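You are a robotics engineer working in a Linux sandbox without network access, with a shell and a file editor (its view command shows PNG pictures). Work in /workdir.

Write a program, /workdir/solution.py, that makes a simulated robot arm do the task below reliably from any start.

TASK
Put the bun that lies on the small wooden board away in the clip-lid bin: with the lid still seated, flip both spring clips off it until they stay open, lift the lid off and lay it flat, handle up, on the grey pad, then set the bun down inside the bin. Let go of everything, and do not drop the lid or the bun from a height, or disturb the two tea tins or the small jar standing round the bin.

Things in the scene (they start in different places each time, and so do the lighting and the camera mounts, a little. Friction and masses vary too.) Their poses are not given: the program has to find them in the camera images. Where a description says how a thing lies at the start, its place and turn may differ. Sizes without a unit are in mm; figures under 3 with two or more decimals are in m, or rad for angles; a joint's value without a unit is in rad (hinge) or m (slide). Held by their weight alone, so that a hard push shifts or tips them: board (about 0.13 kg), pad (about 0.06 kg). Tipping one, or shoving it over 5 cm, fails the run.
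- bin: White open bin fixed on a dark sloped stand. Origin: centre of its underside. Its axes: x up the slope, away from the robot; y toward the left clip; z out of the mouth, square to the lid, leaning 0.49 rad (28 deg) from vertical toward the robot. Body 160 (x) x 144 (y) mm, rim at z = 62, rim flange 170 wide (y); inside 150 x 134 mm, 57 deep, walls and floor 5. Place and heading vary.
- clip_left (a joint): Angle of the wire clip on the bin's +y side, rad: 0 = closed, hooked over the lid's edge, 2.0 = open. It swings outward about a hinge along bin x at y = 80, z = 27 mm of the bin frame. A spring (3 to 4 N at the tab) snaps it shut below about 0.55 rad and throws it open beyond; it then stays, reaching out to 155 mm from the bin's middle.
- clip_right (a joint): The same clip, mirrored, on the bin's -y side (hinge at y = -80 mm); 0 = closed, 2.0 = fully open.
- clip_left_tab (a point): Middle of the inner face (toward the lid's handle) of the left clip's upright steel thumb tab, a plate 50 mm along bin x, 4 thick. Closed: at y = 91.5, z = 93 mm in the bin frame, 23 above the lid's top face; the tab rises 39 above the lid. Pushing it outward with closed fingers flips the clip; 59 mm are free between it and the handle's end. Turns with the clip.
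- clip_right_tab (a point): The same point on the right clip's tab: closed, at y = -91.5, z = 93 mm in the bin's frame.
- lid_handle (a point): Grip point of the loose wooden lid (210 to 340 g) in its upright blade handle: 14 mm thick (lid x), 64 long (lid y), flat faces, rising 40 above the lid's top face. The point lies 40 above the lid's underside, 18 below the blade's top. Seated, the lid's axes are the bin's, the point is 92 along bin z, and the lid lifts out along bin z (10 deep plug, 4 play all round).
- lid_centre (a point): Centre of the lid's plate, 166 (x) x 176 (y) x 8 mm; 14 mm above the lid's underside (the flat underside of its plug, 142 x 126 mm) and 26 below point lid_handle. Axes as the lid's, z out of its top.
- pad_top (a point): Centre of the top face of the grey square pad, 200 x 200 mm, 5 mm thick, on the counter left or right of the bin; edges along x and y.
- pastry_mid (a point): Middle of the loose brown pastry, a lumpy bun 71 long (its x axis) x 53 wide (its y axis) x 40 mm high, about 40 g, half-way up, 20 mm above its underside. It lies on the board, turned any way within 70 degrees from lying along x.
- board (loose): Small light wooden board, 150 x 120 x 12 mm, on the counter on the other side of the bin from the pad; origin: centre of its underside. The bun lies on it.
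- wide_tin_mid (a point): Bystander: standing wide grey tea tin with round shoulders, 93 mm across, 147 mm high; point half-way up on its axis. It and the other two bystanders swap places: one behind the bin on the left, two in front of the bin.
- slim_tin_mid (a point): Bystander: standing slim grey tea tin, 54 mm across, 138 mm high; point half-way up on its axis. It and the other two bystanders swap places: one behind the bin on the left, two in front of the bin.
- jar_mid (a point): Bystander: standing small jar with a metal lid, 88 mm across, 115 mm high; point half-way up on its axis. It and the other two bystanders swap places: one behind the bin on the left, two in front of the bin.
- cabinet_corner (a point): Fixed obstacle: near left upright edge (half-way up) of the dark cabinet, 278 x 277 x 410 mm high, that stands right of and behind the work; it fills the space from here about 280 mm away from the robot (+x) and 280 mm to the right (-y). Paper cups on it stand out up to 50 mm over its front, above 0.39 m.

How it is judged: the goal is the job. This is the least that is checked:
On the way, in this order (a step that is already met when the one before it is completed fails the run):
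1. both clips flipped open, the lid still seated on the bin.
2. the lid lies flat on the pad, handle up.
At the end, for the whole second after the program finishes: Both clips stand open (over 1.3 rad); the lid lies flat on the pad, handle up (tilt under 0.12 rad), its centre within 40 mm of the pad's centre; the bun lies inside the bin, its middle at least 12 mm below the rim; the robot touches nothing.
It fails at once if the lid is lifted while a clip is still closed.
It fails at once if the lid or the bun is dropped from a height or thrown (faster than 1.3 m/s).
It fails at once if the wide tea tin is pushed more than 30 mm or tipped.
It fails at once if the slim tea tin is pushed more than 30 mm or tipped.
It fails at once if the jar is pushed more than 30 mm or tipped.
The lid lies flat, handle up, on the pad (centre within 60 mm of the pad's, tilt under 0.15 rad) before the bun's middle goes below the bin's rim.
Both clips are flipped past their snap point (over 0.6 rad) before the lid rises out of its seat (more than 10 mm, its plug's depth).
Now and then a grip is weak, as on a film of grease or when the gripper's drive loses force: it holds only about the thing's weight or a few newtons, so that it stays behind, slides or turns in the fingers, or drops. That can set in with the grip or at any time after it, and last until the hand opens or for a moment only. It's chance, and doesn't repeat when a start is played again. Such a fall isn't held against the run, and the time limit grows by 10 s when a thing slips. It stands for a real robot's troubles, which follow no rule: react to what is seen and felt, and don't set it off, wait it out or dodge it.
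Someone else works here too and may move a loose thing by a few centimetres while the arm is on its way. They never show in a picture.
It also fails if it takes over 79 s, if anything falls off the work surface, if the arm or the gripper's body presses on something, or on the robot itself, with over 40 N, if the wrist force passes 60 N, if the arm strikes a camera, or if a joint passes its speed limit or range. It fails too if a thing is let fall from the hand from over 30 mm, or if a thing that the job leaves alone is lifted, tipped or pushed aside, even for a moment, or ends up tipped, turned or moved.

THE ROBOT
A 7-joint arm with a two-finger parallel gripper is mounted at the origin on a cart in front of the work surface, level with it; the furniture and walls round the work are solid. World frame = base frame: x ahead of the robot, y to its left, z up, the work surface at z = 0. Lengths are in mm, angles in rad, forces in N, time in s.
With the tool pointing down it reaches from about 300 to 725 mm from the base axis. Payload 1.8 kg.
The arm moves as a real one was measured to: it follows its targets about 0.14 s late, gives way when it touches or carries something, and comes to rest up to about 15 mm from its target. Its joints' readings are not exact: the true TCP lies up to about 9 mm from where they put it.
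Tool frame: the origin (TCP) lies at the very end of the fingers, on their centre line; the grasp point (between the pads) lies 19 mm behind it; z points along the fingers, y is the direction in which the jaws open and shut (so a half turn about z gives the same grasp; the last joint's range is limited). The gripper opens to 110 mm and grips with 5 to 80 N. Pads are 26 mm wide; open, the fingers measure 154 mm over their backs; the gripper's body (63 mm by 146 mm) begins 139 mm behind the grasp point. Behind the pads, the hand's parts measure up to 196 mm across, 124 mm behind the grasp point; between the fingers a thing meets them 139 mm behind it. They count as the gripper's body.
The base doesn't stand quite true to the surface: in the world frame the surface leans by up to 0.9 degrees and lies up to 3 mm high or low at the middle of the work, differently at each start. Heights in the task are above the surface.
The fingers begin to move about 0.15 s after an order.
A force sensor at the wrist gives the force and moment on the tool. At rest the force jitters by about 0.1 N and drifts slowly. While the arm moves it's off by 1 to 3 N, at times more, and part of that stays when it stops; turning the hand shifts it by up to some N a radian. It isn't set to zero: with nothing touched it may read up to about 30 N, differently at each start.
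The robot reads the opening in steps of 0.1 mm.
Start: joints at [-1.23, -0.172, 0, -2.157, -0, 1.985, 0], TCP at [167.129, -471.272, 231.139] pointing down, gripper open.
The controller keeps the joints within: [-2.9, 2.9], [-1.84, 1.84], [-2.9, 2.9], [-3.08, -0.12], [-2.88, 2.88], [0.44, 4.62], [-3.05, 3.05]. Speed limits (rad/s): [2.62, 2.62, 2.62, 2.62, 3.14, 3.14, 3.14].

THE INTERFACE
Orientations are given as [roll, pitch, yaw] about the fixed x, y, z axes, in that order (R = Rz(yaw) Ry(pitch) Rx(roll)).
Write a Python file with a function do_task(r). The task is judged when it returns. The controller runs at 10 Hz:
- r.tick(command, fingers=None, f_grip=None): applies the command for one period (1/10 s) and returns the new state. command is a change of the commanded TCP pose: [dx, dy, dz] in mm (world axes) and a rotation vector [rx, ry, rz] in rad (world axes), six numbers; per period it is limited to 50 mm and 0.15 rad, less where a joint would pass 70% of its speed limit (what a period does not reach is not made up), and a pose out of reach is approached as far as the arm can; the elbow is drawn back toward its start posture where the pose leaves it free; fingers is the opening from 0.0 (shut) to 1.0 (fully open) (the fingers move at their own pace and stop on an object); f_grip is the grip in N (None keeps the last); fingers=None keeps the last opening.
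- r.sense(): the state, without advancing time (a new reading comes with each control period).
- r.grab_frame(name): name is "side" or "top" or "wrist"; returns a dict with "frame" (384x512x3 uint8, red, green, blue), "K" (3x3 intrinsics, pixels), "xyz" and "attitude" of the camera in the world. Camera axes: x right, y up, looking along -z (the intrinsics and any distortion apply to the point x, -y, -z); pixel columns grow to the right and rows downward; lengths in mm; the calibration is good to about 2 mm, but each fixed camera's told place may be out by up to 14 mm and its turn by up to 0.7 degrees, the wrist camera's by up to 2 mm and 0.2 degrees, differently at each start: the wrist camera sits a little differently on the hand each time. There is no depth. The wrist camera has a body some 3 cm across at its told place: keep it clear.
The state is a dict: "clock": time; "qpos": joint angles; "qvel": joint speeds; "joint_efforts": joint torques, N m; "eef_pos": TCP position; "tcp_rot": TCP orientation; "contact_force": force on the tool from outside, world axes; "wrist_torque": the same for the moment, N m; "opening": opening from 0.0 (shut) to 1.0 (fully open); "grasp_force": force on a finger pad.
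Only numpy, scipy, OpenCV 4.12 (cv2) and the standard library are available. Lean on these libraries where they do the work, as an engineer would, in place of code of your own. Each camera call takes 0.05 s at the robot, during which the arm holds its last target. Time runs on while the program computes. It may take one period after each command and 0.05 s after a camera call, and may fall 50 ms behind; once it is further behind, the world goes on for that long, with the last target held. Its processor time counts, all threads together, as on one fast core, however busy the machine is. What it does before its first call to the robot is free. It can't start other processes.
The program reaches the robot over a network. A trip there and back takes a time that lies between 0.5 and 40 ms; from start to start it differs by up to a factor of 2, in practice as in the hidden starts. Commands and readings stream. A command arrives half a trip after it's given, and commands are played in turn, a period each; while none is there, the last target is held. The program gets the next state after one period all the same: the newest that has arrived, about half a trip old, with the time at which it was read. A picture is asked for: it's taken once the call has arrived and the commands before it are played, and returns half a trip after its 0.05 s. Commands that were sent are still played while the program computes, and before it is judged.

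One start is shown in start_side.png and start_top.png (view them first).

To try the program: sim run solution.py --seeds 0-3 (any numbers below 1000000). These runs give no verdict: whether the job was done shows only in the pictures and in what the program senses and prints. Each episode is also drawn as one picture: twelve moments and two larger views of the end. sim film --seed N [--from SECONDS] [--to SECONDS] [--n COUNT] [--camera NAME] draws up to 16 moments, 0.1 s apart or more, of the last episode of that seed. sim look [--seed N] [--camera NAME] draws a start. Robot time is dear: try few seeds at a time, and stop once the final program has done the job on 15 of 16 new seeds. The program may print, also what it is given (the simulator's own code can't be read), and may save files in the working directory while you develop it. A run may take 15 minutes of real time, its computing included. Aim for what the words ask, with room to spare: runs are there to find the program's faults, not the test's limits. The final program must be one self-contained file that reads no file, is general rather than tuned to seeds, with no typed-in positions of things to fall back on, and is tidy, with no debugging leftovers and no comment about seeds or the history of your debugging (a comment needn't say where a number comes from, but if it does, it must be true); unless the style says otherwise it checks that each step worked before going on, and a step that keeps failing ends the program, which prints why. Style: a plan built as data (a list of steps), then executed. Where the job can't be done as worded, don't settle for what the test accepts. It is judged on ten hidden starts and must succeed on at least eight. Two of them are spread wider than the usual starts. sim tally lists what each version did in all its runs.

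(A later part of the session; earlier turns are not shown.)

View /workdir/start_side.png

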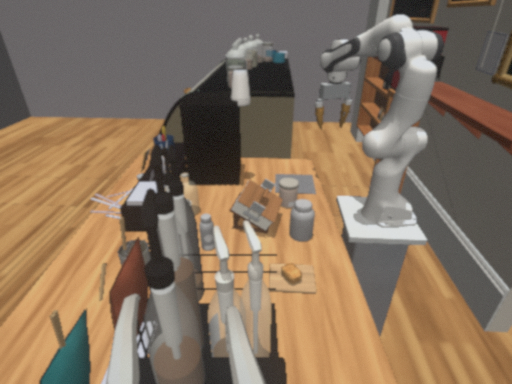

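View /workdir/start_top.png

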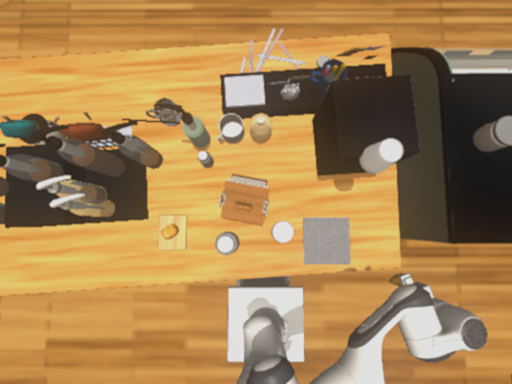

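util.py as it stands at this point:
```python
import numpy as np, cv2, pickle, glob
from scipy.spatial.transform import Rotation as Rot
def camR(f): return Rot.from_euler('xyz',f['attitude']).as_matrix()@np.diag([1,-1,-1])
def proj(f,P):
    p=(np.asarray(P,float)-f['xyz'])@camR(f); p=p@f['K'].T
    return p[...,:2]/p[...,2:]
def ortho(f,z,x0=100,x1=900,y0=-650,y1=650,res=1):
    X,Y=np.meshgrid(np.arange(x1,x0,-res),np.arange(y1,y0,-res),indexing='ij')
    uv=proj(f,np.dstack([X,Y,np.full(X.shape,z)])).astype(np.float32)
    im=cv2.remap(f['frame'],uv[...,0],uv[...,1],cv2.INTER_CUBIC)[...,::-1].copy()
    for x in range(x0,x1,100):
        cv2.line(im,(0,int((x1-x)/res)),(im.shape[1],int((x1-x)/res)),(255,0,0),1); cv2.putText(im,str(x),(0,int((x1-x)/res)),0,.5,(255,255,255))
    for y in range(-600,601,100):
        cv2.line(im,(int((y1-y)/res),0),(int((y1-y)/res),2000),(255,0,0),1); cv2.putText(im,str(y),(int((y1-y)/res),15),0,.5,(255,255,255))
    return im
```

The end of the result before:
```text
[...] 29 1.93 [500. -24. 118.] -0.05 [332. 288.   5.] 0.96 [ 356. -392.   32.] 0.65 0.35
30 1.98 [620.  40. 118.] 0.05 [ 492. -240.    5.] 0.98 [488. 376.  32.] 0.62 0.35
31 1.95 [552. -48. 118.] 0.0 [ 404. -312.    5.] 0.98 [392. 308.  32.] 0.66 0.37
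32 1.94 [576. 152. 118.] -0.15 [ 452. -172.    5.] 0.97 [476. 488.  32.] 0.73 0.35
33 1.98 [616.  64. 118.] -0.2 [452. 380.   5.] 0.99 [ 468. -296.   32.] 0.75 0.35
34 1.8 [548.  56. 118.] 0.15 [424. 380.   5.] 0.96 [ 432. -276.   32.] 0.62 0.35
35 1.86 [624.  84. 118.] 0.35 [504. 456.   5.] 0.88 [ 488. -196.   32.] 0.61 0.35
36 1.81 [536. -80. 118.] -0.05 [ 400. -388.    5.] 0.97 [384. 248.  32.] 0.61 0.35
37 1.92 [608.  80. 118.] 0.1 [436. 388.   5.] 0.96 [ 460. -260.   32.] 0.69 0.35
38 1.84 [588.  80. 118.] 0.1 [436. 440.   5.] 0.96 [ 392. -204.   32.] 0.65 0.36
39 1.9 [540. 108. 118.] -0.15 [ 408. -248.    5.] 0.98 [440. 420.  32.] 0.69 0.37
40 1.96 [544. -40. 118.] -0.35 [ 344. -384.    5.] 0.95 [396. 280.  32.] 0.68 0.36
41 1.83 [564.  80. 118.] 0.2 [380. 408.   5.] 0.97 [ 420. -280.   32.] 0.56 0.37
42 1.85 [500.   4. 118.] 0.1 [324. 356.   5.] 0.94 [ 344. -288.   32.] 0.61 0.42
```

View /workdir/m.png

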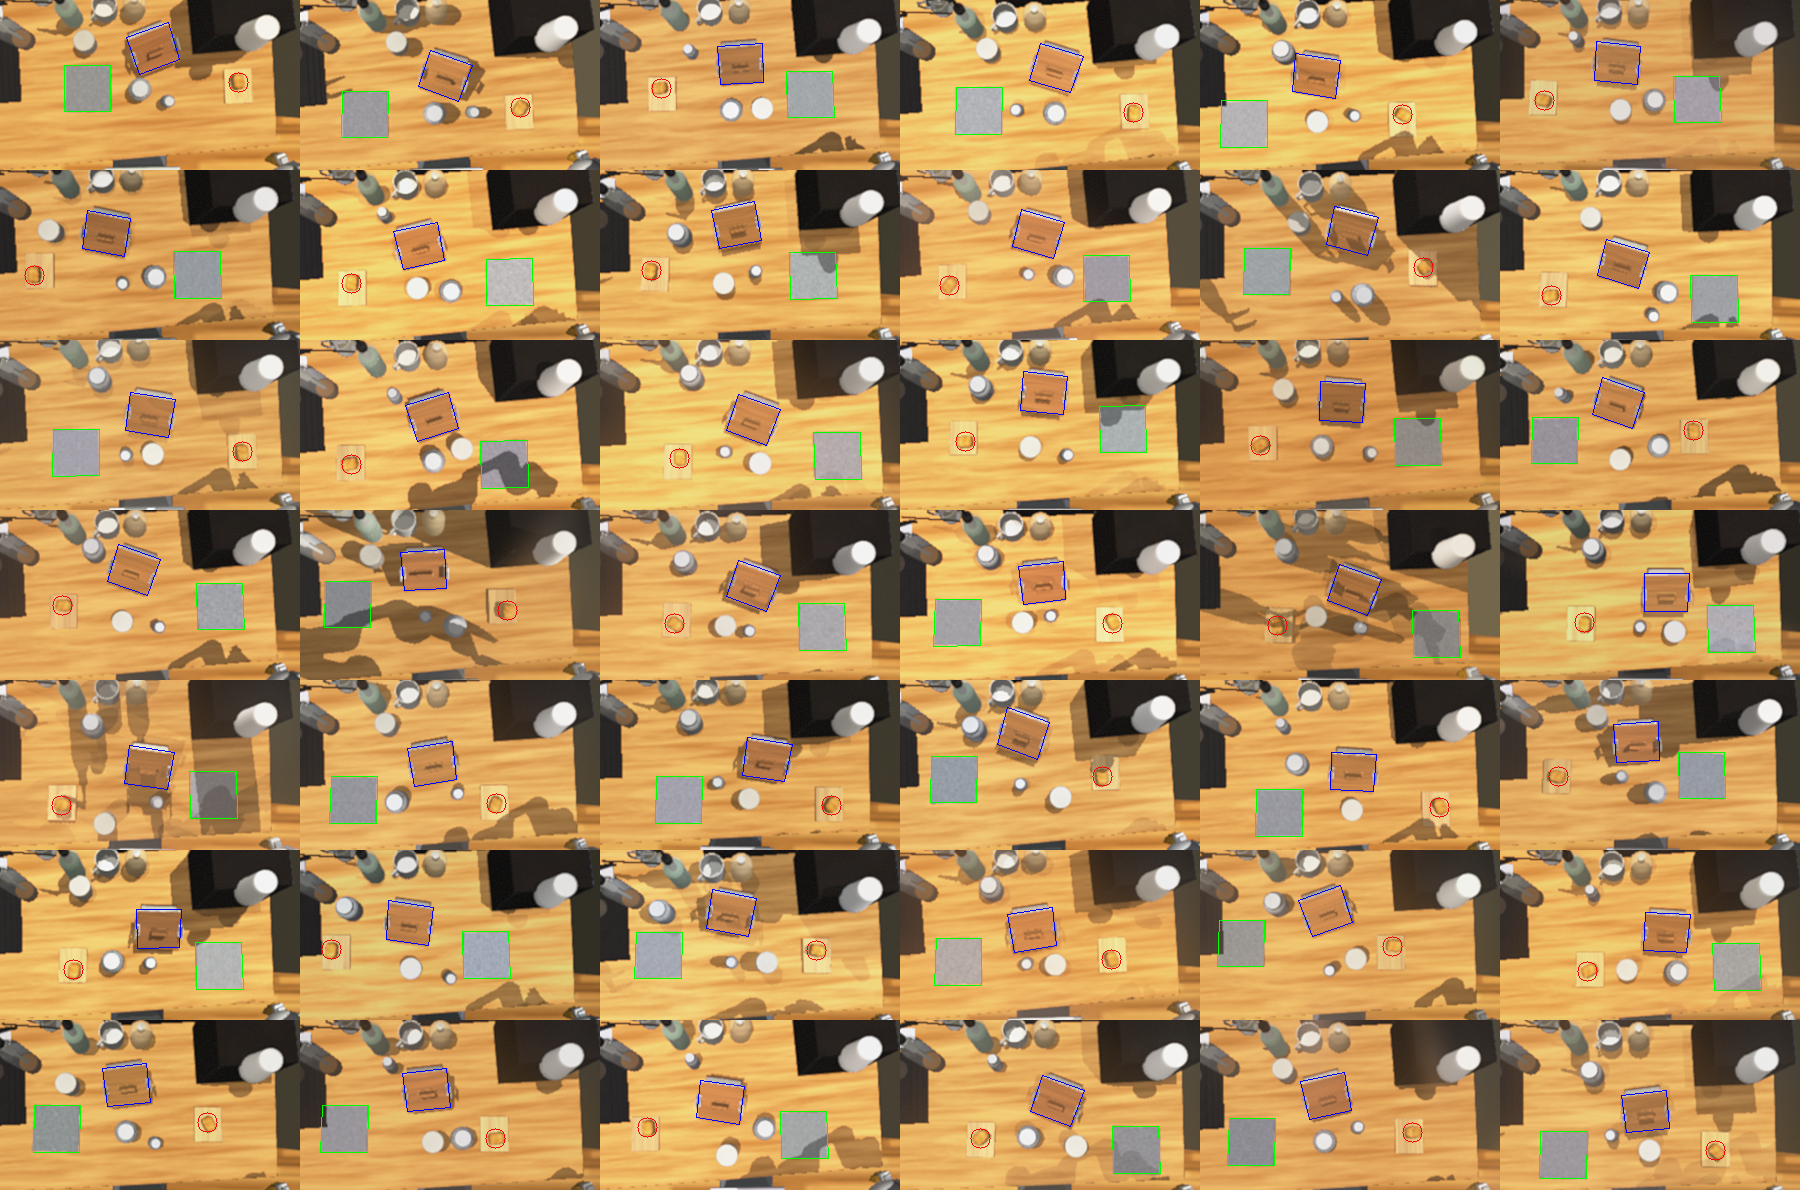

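```bash
cd /workdir; python3 -c "import scipy,numpy;print(scipy.__version__,numpy.__version__)"; cat > arm.py <<'E'
from collections import deque
from scipy.ndimage import uniform_filter1d
def rotation(pose):
    return Rot.from_rotvec([pose[3], pose[4], 0]) * Rot.from_euler("xyz", [np.pi, 0, pose[5]])
def hand_pose(point, rot, near):
    z = rot.apply([0, 0, 1]); ax=np.cross([0,0,-1],z); n=np.linalg.norm(ax)
    lean = ax/max(n,1e-9)*np.arctan2(n,-z[2])
    x=(Rot.from_rotvec(-lean)*rot).apply([1,0,0]); yaw=np.arctan2(x[1],x[0])
    yaw+=2*np.pi*round((near-yaw)/2/np.pi)
    return np.r_[point,lean[:2],yaw]
class Arm:
    def __init__(self,r):
        self.r=r; self.state=r.sense(); self.goal=np.zeros(6); self.goal=self.pose(); self.sent=self.goal.copy()
        self.trail=deque([self.goal]*3,maxlen=3); self.trim=np.zeros(6); self.log=[]
    def pose(self): return hand_pose(self.state['eef_pos'],Rot.from_euler('xyz',self.state['tcp_rot']),self.goal[5])
    def step(self,goal,gain=0.25):
        self.goal=goal
        speed=np.abs((goal-self.trail[0])/[1,1,1,.003,.003,.003]).max()
        self.trim+=gain/(1+(speed/25)**2)*(self.trail[1]-self.pose())
        self.trail.append(goal)
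        t=goal+self.trim
        self.state=self.r.tick(np.r_[t[:3]-self.sent[:3],(rotation(t)*rotation(self.sent).inv()).as_rotvec()]); self.sent=t
        self.log.append((self.state['clock'],goal,self.pose(),self.trim.copy(),self.state['qpos']))
    def move(self,*poses,speed=400,turn=1.2):
        pts=np.array([self.goal,*poses]); d=np.diff(pts,axis=0)
        T=np.r_[0,np.cumsum(np.maximum(np.linalg.norm(d[:,:3],axis=1)/speed,np.linalg.norm(d[:,3:],axis=1)/turn)+1e-6)]
        t=np.arange(-2,np.ceil(T[-1]*10)+3)/10
        path=uniform_filter1d(np.column_stack([np.interp(t,T,c) for c in pts.T]),5,axis=0,mode='nearest')
        for p in path[1:]: self.step(p)
    def hold(self,n):
        for _ in range(n): self.step(self.goal)
E
cat top.py arm.py > survey2.py; cat >> survey2.py <<'E'
import pickle,time
def do_task(r):
    shots=[]
    def shot(tag,n='wrist'):
        f=r.grab_frame(n); shots.append((tag,n,f,r.sense())); return f
    pic=Picture(shot('start','top')); arm=Arm(r)
    s,c,h=find_bin(pic); pad,_=find_pad(pic); bun,_=find_bun(pic)
    side=np.sign(pad[1]-c[1]); B=Rot.from_euler('xyz',[0,-.49,h])
    R=B*Rot.from_euler('xyz',[np.pi,0,side*np.pi/2])
    v=hand_pose(c+B.apply([0,-side*45,180]),R,0)
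    arm.move(np.r_[330,-300,300,0,0,0.6*arm.goal[5]+0.4*v[5]],v); arm.hold(10); shot('bin')
    arm.move(hand_pose(c+B.apply([0,-side*60,100]),R,0),speed=150); arm.hold(10); shot('bin2')
    arm.move(v,np.r_[bun[:2]-[40,0],230,0,0,0]); arm.hold(10); shot('bun')
    pickle.dump((arm.log,shots),open('/workdir/d/s%d.pkl'%time.time_ns(),'wb'))
E
sim run survey2.py --seeds 37,23,8,25
cat > a5.py <<'E'
from util import *
np.set_printoptions(precision=2,suppress=True,linewidth=160)
def ch(im):
    L=np.log(cv2.GaussianBlur(im.astype(np.float32),(0,0),0.8)+2)
    a=L[...,0]-L[...,1]; b=L[...,1]-L[...,2]
    g=lambda v,lo,hi:cv2.cvtColor(np.clip((v-lo)/(hi-lo)*255,0,255).astype(np.uint8),cv2.COLOR_GRAY2BGR)
    return [im[...,::-1],g(a,0.1,0.7),g(b,0.1,1.1),g(a-0.6*b,-0.2,0.3)]
rows=[]
for fn in sorted(glob.glob('d/s1*.pkl')):
    log,shots=pickle.load(open(fn,'rb')); S={t:f['frame'] for t,n,f,s in shots}
    A=ch(S['bin']);B=ch(S['bun']); rows.append(np.hstack([A[0],A[3],B[0],B[2]]))
cv2.imwrite('m.png',np.vstack(rows))
for t,g,p,tr,q in log: print(round(t,2),g[:3],(p-g)*[1,1,1,57,57,57],tr[:3],q[6].round(2))
E
python3 a5.py
```

View /workdir/m.png

```text
1.16.1 2.3.5
seed 37: ran (11.08 s, 0.31 s of it while the program computed)
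  peaks (forces smoothed over 0.04 s; joint_speed as a share of its limit): {'wrist_N': 1.69, 'joint_speed': 0.29}
seed 23: ran (10.2 s, 0.33 s of it while the program computed)
  peaks (forces smoothed over 0.04 s; joint_speed as a share of its limit): {'wrist_N': 2.15, 'joint_speed': 0.39}; upsets: ['pad was moved 27 mm at 0.9 s']
seed 8: ran (9.92 s, 0.28 s of it while the program computed)
  peaks (forces smoothed over 0.04 s; joint_speed as a share of its limit): {'wrist_N': 2.16, 'joint_speed': 0.27}
seed 25: ran (9.98 s, 0.31 s of it while the program computed)
  peaks (forces smoothed over 0.04 s; joint_speed as a share of its limit): {'wrist_N': 2.16, 'joint_speed': 0.4}
seed 8 drawn, picture: /workdir/pics/film_6_8.png
seed 23 drawn, picture: /workdir/pics/film_6_23.png
seed 25 drawn, picture: /workdir/pics/film_6_25.png
seed 37 drawn, picture: /workdir/pics/film_6_37.png
4 run
0.45 [ 172.39 -465.6   233.49] [-5.26 -5.56 -2.23 -0.    0.    0.11] [0. 0. 0.] -0.0
0.55 [ 182.99 -454.47  237.96] [-14.55 -16.2   -6.7   -0.01   0.03   0.48] [-0.01 -0.   -0.  ] 0.0
0.65 [ 198.87 -437.78  244.67] [-25.08 -29.63 -13.25   0.11   0.17   0.93] [0.35 0.45 0.2 ] 0.01
0.75 [ 220.06 -415.52  253.61] [-34.46 -42.86 -19.65   0.35   0.44   1.2 ] [0.81 1.1  0.53] 0.04
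0.85 [ 246.53 -387.7   264.78] [-40.94 -54.21 -24.36   0.57   0.55   1.41] [1.22 1.73 0.86] 0.09
0.95 [ 273.01 -359.88  275.95] [-40.6  -57.85 -25.01   0.7    0.52   1.54] [1.55 2.35 1.16] 0.16
1.05 [ 297.12 -330.34  284.87] [-34.81 -57.74 -20.68   0.52   0.9    1.67] [1.83 2.94 1.44] 0.24
1.15 [ 318.43 -298.78  291.11] [-26.91 -56.92 -13.75   0.15   1.54   1.8 ] [2.03 3.46 1.65] 0.32
1.25 [ 336.93 -265.2   294.69] [-19.53 -57.11  -6.86  -0.19   2.3    1.88] [2.12 3.87 1.78] 0.39
1.35 [ 352.65 -229.59  295.6 ] [-13.29 -58.94  -1.06  -0.37   3.12   1.91] [2.14 4.21 1.82] 0.45
1.45 [ 365.56 -191.96  293.85] [ -8.56 -60.96   3.82  -0.23   4.17   1.9 ] [2.11 4.52 1.82] 0.51
1.55 [ 378.04 -154.02  291.69] [ -6.85 -60.92   6.42   0.18   5.02   1.92] [2.05 4.8  1.8 ] 0.55
1.65 [ 390.53 -116.08  289.53] [ -6.24 -60.38   7.35   0.36   5.42   1.93] [1.99 5.06 1.75] 0.6
1.75 [403.02 -78.14 287.37] [ -6.62 -59.08   7.37   0.35   5.6    1.93] [1.92 5.32 1.69] 0.66
1.85 [415.5  -40.2  285.21] [ -7.5  -57.39   7.02   0.19   5.67   1.92] [1.85 5.57 1.63] 0.72
1.95 [427.99  -2.26 283.05] [ -8.57 -55.83   6.52  -0.03   5.64   1.88] [1.79 5.79 1.58] 0.78
2.05 [440.19  34.82 280.94] [ -9.41 -53.9    5.91  -0.27   5.47   1.82] [1.74 6.   1.52] 0.85
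2.15 [449.9   64.32 279.26] [ -8.09 -45.43   4.83  -0.41   4.79   1.68] [1.71 6.23 1.47] 0.93
2.25 [457.11  86.22 278.02] [ -6.27 -33.16   3.2   -0.54   3.88   1.52] [1.68 6.52 1.41] 1.0
2.35 [461.82 100.54 277.2 ] [ -4.4  -20.17   1.42  -0.62   2.92   1.35] [1.65 6.88 1.35] 1.06
2.45 [464.04 107.27 276.82] [-2.37 -8.23  0.17 -0.68  1.92  1.12] [1.63 7.25 1.31] 1.11
2.55 [464.04 107.27 276.82] [-0.17  2.18 -0.08 -0.66  0.87  0.8 ] [1.65 7.46 1.35] 1.15
2.65 [464.04 107.27 276.82] [ 1.    6.83  0.3  -0.48  0.17  0.48] [1.69 6.96 1.36] 1.16
2.75 [464.04 107.27 276.82] [ 1.67  7.64  0.89 -0.2  -0.32  0.09] [1.44 5.25 1.29] 1.17
2.85 [464.04 107.27 276.82] [ 1.59  5.7   1.67  0.01 -0.63 -0.21] [1.02 3.34 1.07] 1.18
2.95 [464.04 107.27 276.82] [ 0.75  2.48  2.39  0.04 -0.76 -0.41] [0.63 1.91 0.65] 1.19
3.05 [464.04 107.27 276.82] [-0.32 -0.13  2.78  0.03 -0.76 -0.49] [0.44 1.29 0.05] 1.19
3.15 [464.04 107.27 276.82] [-1.17 -1.55  2.68  0.03 -0.66 -0.47] [ 0.52  1.33 -0.64] 1.2
3.25 [464.04 107.27 276.82] [-1.61 -1.94  2.17  0.03 -0.51 -0.38] [ 0.81  1.71 -1.31] 1.22
3.35 [464.04 107.27 276.82] [-1.65 -1.72  1.35  0.05 -0.33 -0.27] [ 1.21  2.2  -1.85] 1.23
3.45 [464.04 107.27 276.82] [-1.49 -1.31  0.29  0.05 -0.16 -0.17] [ 1.63  2.63 -2.19] 1.24
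3.64 [465.29 108.09 274.22] [-2.28 -0.71  1.    0.21  0.09 -0.02] [ 1.99  2.95 -2.26] 1.25
3.74 [467.79 109.73 269.01] [-3.83 -1.99  5.42  0.17  0.09  0.01] [ 2.23  2.92 -1.9 ] 1.26
3.84 [471.54 112.18 261.21] [-5.41 -3.68 11.6   0.08 -0.06 -0.  ] [ 2.47  2.99 -1.94] 1.27
3.94 [476.54 115.45 250.8 ] [-7.16 -5.32 17.83  0.01 -0.25 -0.03] [ 2.69  3.15 -2.44] 1.29
4.04 [482.79 119.54 237.8 ] [-9.19 -7.04 23.3  -0.03 -0.41 -0.06] [ 2.9   3.35 -3.17] 1.3
4.14 [488.32 123.15 226.28] [-9.49 -7.88 24.08  0.   -0.5  -0.08] [ 3.15  3.6  -4.04] 1.31
4.24 [492.61 125.96 217.37] [-8.2  -7.61 19.98  0.05 -0.41 -0.09] [ 3.5   3.98 -5.17] 1.32
4.34 [495.64 127.94 211.05] [-5.97 -6.31 13.05  0.09 -0.16 -0.08] [ 3.96  4.55 -6.46] 1.34
4.44 [497.42 129.11 207.34] [-3.34 -4.43  5.03  0.12  0.13 -0.05] [ 4.42  5.23 -7.53] 1.35
4.54 [497.96 129.45 206.23] [-0.94 -2.36 -3.29  0.1   0.39 -0.02] [ 4.75  5.91 -7.8 ] 1.36
4.64 [497.96 129.45 206.23] [ 0.52 -0.31 -9.46  0.03  0.58  0.02] [ 4.85  6.4  -6.74] 1.38
4.74 [497.96 129.45 206.23] [  0.91   1.29 -11.82  -0.04   0.65   0.06] [ 4.72  6.47 -4.38] 1.39
4.84 [497.96 129.45 206.23] [  1.04   2.3  -11.1   -0.06   0.58   0.1 ] [ 4.49  6.15 -1.43] 1.4
4.94 [497.96 129.45 206.23] [ 1.5   2.92 -9.64 -0.01  0.48  0.12] [4.23 5.58 1.35] 1.41
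5.04 [497.96 129.45 206.23] [ 2.33  3.   -7.82  0.07  0.36  0.11] [3.85 4.85 3.76] 1.42
5.14 [497.96 129.45 206.23] [ 3.27  2.71 -5.99  0.14  0.23  0.09] [3.27 4.1  5.71] 1.42
5.24 [497.96 129.45 206.23] [ 4.03  2.28 -4.46  0.18  0.12  0.06] [2.46 3.42 7.21] 1.43
5.34 [497.96 129.45 206.23] [ 4.46  1.87 -3.35  0.21  0.05  0.04] [1.45 2.85 8.33] 1.43
5.44 [497.96 129.45 206.23] [ 4.74  1.63 -2.15  0.22 -0.04  0.02] [0.33 2.38 9.16] 1.44
5.54 [497.96 129.45 206.23] [ 5.06  1.61 -0.62  0.22 -0.18  0.02] [-0.85  1.97  9.7 ] 1.45
5.72 [494.62 127.27 213.17] [ 8.23  4.12 -5.15  0.25 -0.31  0.01] [-2.03  1.6   9.85] 1.46
5.83 [487.95 122.91 227.05] [ 12.85   7.61 -17.56   0.22  -0.08   0.05] [-2.75  1.31  9.58] 1.46
5.92 [479.77 122.82 240.42] [ 16.29   4.79 -25.97   0.22  -0.09  -1.14] [-3.29  1.03  9.9 ] 1.46
6.03 [470.13 127.22 253.02] [ 18.84  -2.65 -28.12   0.2   -0.47  -3.24] [-3.86  0.7  10.79] 1.46
6.12 [459.05 136.11 264.85] [ 20.52 -11.24 -25.36   0.2   -1.22  -5.86] [-4.41  0.59 11.73] 1.46
6.22 [449.84 151.69 268.97] [ 17.89 -21.31 -13.68   0.23  -2.2   -8.53] [-4.7   0.67 12.14] 1.45
6.33 [442.52 173.93 265.38] [ 12.54 -32.33   3.29   0.4   -3.45 -10.94] [-4.86  0.77 12.31] 1.43
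6.42 [435.26 196.42 261.52] [  7.9  -38.37  14.18   0.66  -4.4  -12.09] [-4.93  0.9  12.32] 1.4
6.53 [428.   218.9  257.66] [  3.31 -41.49  19.29   0.84  -5.1  -12.53] [-4.94  1.09 12.2 ] 1.36
6.62 [420.75 241.38 253.8 ] [ -0.12 -42.88  20.77   0.93  -5.5  -12.64] [-4.89  1.31 12.02] 1.32
6.72 [413.49 263.86 249.94] [ -1.72 -43.32  20.5    1.04  -5.64 -12.61] [-4.8   1.55 11.82] 1.26
6.83 [406.23 286.34 246.08] [ -1.82 -43.36  19.66   1.16  -5.58 -12.54] [-4.7   1.79 11.63] 1.21
6.92 [398.98 308.82 242.22] [ -1.14 -43.23  18.79   1.28  -5.42 -12.46] [-4.59  2.04 11.44] 1.15
7.03 [391.72 331.3  238.36] [ -0.32 -42.98  18.05   1.39  -5.23 -12.39] [-4.5   2.28 11.27] 1.08
7.12 [385.67 350.04 235.14] [ -0.89 -38.97  16.85   1.4   -4.68 -11.28] [-4.4   2.55 11.08] 1.01
7.22 [381.08 364.27 232.7 ] [ -2.41 -31.41  15.03   1.33  -3.84  -9.43] [-4.28  2.89 10.85] 0.95
7.33 [377.93 374.01 231.03] [ -4.07 -22.12  12.53   1.19  -2.87  -7.24] [-4.09  3.35 10.51] 0.89
7.42 [376.24 379.25 230.13] [ -5.6  -12.34   9.55   0.98  -1.86  -4.9 ] [-3.72  3.99  9.95] 0.85
7.53 [376. 380. 230.] [-7.   -2.51  6.46  0.72 -0.85 -2.45] [-2.85  4.84  8.92] 0.81
7.62 [376. 380. 230.] [-6.92  3.44  4.2   0.52 -0.21 -0.91] [-1.29  5.21  7.56] 0.8
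7.72 [376. 380. 230.] [-5.49  5.36  2.89  0.34  0.13 -0.03] [0.43 4.36 6.51] 0.78
7.83 [376. 380. 230.] [-3.39  4.93  2.21  0.19  0.28  0.45] [1.8  3.02 5.79] 0.77
7.92 [376. 380. 230.] [-1.33  3.54  1.83  0.09  0.32  0.64] [2.65 1.78 5.24] 0.77
8.03 [376. 380. 230.] [0.18 2.05 1.58 0.02 0.29 0.64] [2.98 0.9  4.78] 0.77
8.12 [376. 380. 230.] [ 1.1   1.14  1.62 -0.02  0.25  0.59] [2.94 0.38 4.38] 0.77
8.22 [376. 380. 230.] [ 1.45  0.81  1.68 -0.04  0.22  0.59] [2.66 0.1  3.98] 0.77
8.32 [376. 380. 230.] [ 1.46  0.81  1.74 -0.04  0.21  0.62] [ 2.3  -0.1   3.56] 0.77
8.43 [376. 380. 230.] [ 1.33  0.94  1.79 -0.03  0.21  0.66] [ 1.94 -0.3   3.12] 0.77
8.53 [376. 380. 230.] [ 1.2   1.08  1.83 -0.03  0.21  0.69] [ 1.6  -0.54  2.68] 0.77
```

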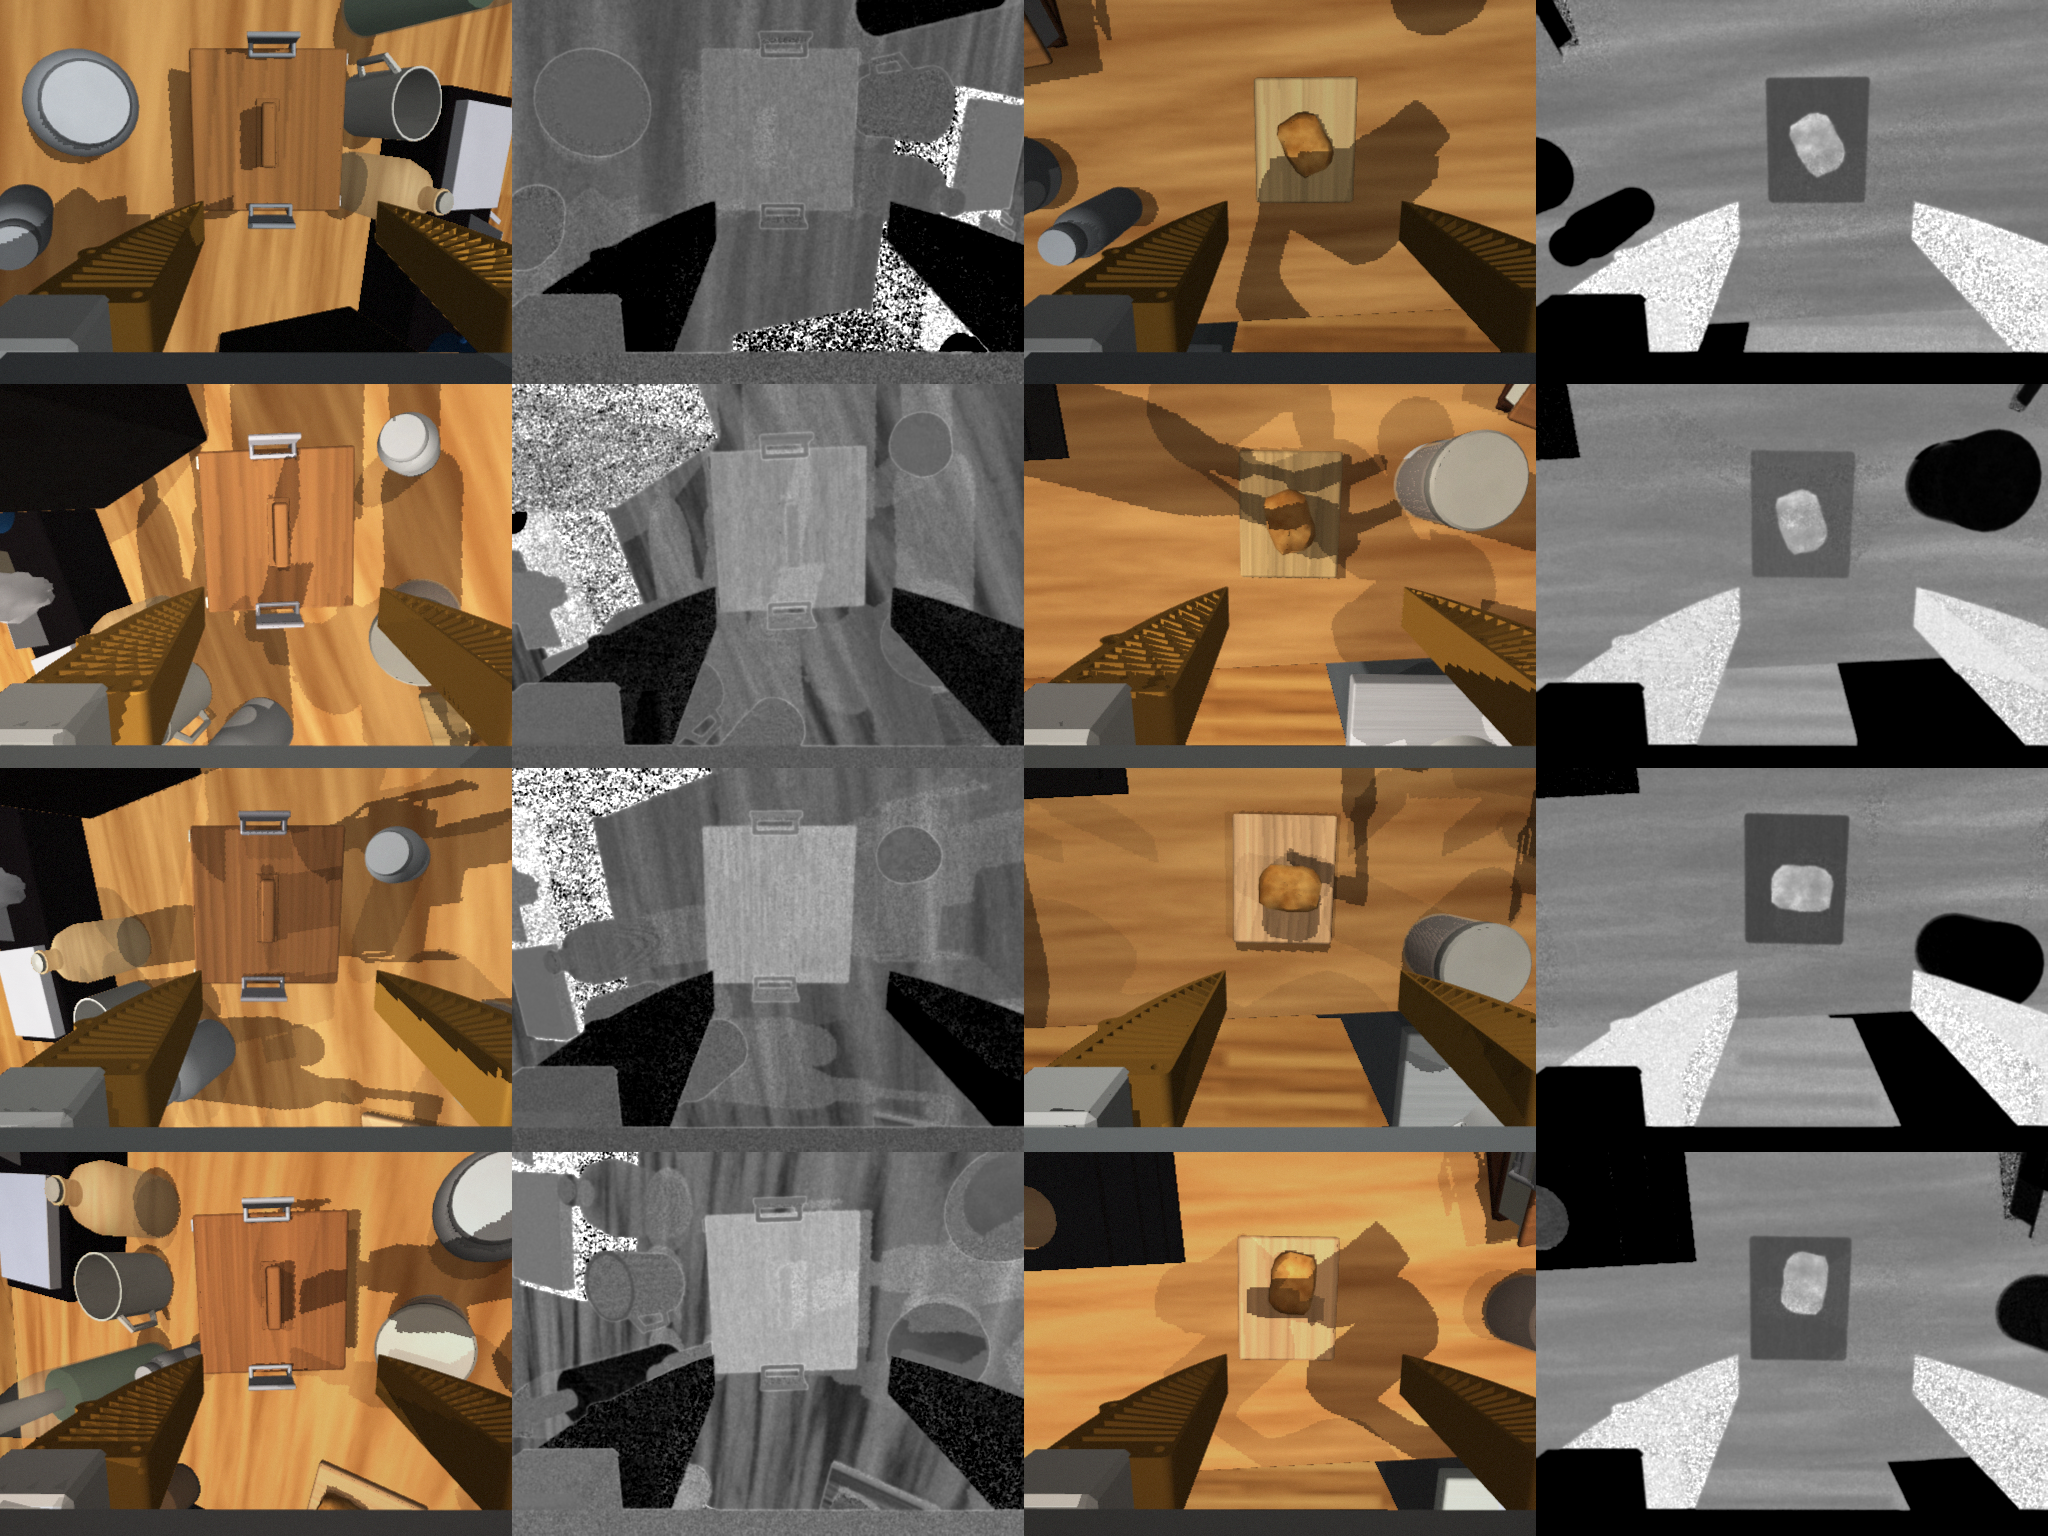

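```bash
cd /workdir; cat > a6.py <<'E'
from util import *
np.set_printoptions(precision=3,suppress=True,linewidth=200)
fns=sorted(glob.glob('d/s1*.pkl'))
for fn,rows in zip(fns,[(100,140),(90,120),(90,120),(90,120)]):
    log,shots=pickle.load(open(fn,'rb')); S={t:f['frame'] for t,n,f,s in shots}
    im=S['bin'][rows[0]:rows[1]].astype(float).mean(0)
    print(fn)
    for u in list(range(150,210,6))+list(range(230,290,10))+list(range(330,380,6)):
        p=im[u:u+3].mean(0); L=np.log(p)
        print(u,p.round(0),np.array([L[0]-L[1],L[1]-L[2],L[0]-L[1]-.6*(L[1]-L[2]),(p[0]-p[1])/(p[0]-p[2])]))
    if fn==fns[1]: break
rows=[]
for fn in fns:
    log,shots=pickle.load(open(fn,'rb')); S={t:f['frame'] for t,n,f,s in shots}
    r=[]
    for k in ['bin','bin2','start']:
        p=cv2.GaussianBlur(S[k].astype(np.float32),(0,0),1.0)
        h=(p[...,0]-p[...,1])/np.maximum(p[...,0]-p[...,2],8)
        r.append(np.clip((h-.3)/.4*255,0,255).astype(np.uint8))
    rows.append(np.hstack(r))
cv2.imwrite('m.png',np.vstack(rows))
E
python3 a6.py
```

View /workdir/m.png

```text
d/s1799214989787698869.pkl
150 [212. 162.  94.] [ 0.268  0.539 -0.056  0.424]
156 [207. 156.  90.] [ 0.284  0.549 -0.046  0.437]
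162 [198. 146.  82.] [ 0.307  0.574 -0.037  0.452]
168 [172. 126.  71.] [ 0.312  0.575 -0.033  0.455]
174 [112.  79.  44.] [ 0.346  0.586 -0.005  0.483]
180 [107.  74.  41.] [ 0.36   0.605 -0.003  0.488]
186 [96. 64. 33.] [0.404 0.655 0.011 0.509]
192 [143.  96.  53.] [0.396 0.604 0.034 0.517]
198 [166. 113.  62.] [0.384 0.602 0.023 0.509]
204 [157. 106.  58.] [0.39  0.6   0.031 0.514]
230 [143.  96.  53.] [0.398 0.598 0.04  0.521]
240 [116.  78.  42.] [0.402 0.607 0.038 0.521]
250 [104.  70.  39.] [0.403 0.592 0.047 0.526]
260 [81. 54. 29.] [0.41  0.613 0.043 0.525]
270 [156. 106.  58.] [0.391 0.596 0.034 0.516]
280 [151. 102.  56.] [0.396 0.6   0.036 0.518]
330 [151. 101.  56.] [0.395 0.594 0.039 0.52 ]
336 [153. 103.  57.] [0.392 0.6   0.033 0.516]
342 [117.  84.  51.] [0.339 0.488 0.047 0.511]
348 [72. 67. 59.] [ 0.075  0.128 -0.002  0.394]
354 [65. 62. 57.] [ 0.047  0.085 -0.004  0.372]
360 [64. 62. 57.] [ 0.039  0.075 -0.006  0.354]
366 [64. 61. 57.] [ 0.035  0.069 -0.007  0.344]
372 [68. 65. 59.] [ 0.042  0.087 -0.011  0.336]
378 [66. 63. 59.] [ 0.038  0.078 -0.009  0.341]
d/s1799214990405465788.pkl
150 [107.  74.  42.] [0.371 0.574 0.027 0.507]
156 [166. 117.  65.] [ 0.344  0.587 -0.008  0.481]
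162 [212. 154.  86.] [ 0.322  0.582 -0.028  0.462]
168 [221. 163.  91.] [ 0.306  0.583 -0.044  0.447]
174 [230. 172.  96.] [ 0.292  0.581 -0.057  0.434]
180 [238. 183. 104.] [ 0.261  0.571 -0.081  0.407]
186 [237. 180. 101.] [ 0.275  0.581 -0.073  0.418]
192 [219. 159.  88.] [ 0.318  0.594 -0.039  0.455]
198 [165. 111.  62.] [0.396 0.584 0.045 0.523]
204 [209. 137.  77.] [0.421 0.58  0.073 0.543]
230 [200. 130.  72.] [0.432 0.588 0.079 0.549]
240 [195. 126.  71.] [0.435 0.581 0.086 0.553]
250 [207. 135.  76.] [0.43  0.577 0.083 0.55 ]
260 [207. 136.  76.] [0.425 0.577 0.079 0.547]
270 [199. 130.  72.] [0.427 0.589 0.074 0.545]
280 [139.  88.  49.] [0.46  0.579 0.112 0.57 ]
330 [196. 127.  71.] [0.434 0.582 0.085 0.552]
336 [182. 117.  65.] [0.44  0.589 0.087 0.554]
342 [192. 125.  69.] [0.428 0.591 0.073 0.545]
348 [185. 119.  66.] [0.443 0.581 0.094 0.558]
354 [132.  89.  49.] [0.393 0.6   0.033 0.516]
360 [125.  86.  47.] [0.378 0.595 0.021 0.506]
366 [211. 151.  84.] [ 0.334  0.589 -0.02   0.471]
372 [210. 150.  83.] [ 0.334  0.589 -0.019  0.471]
378 [206. 146.  81.] [ 0.341  0.593 -0.015  0.476]
```

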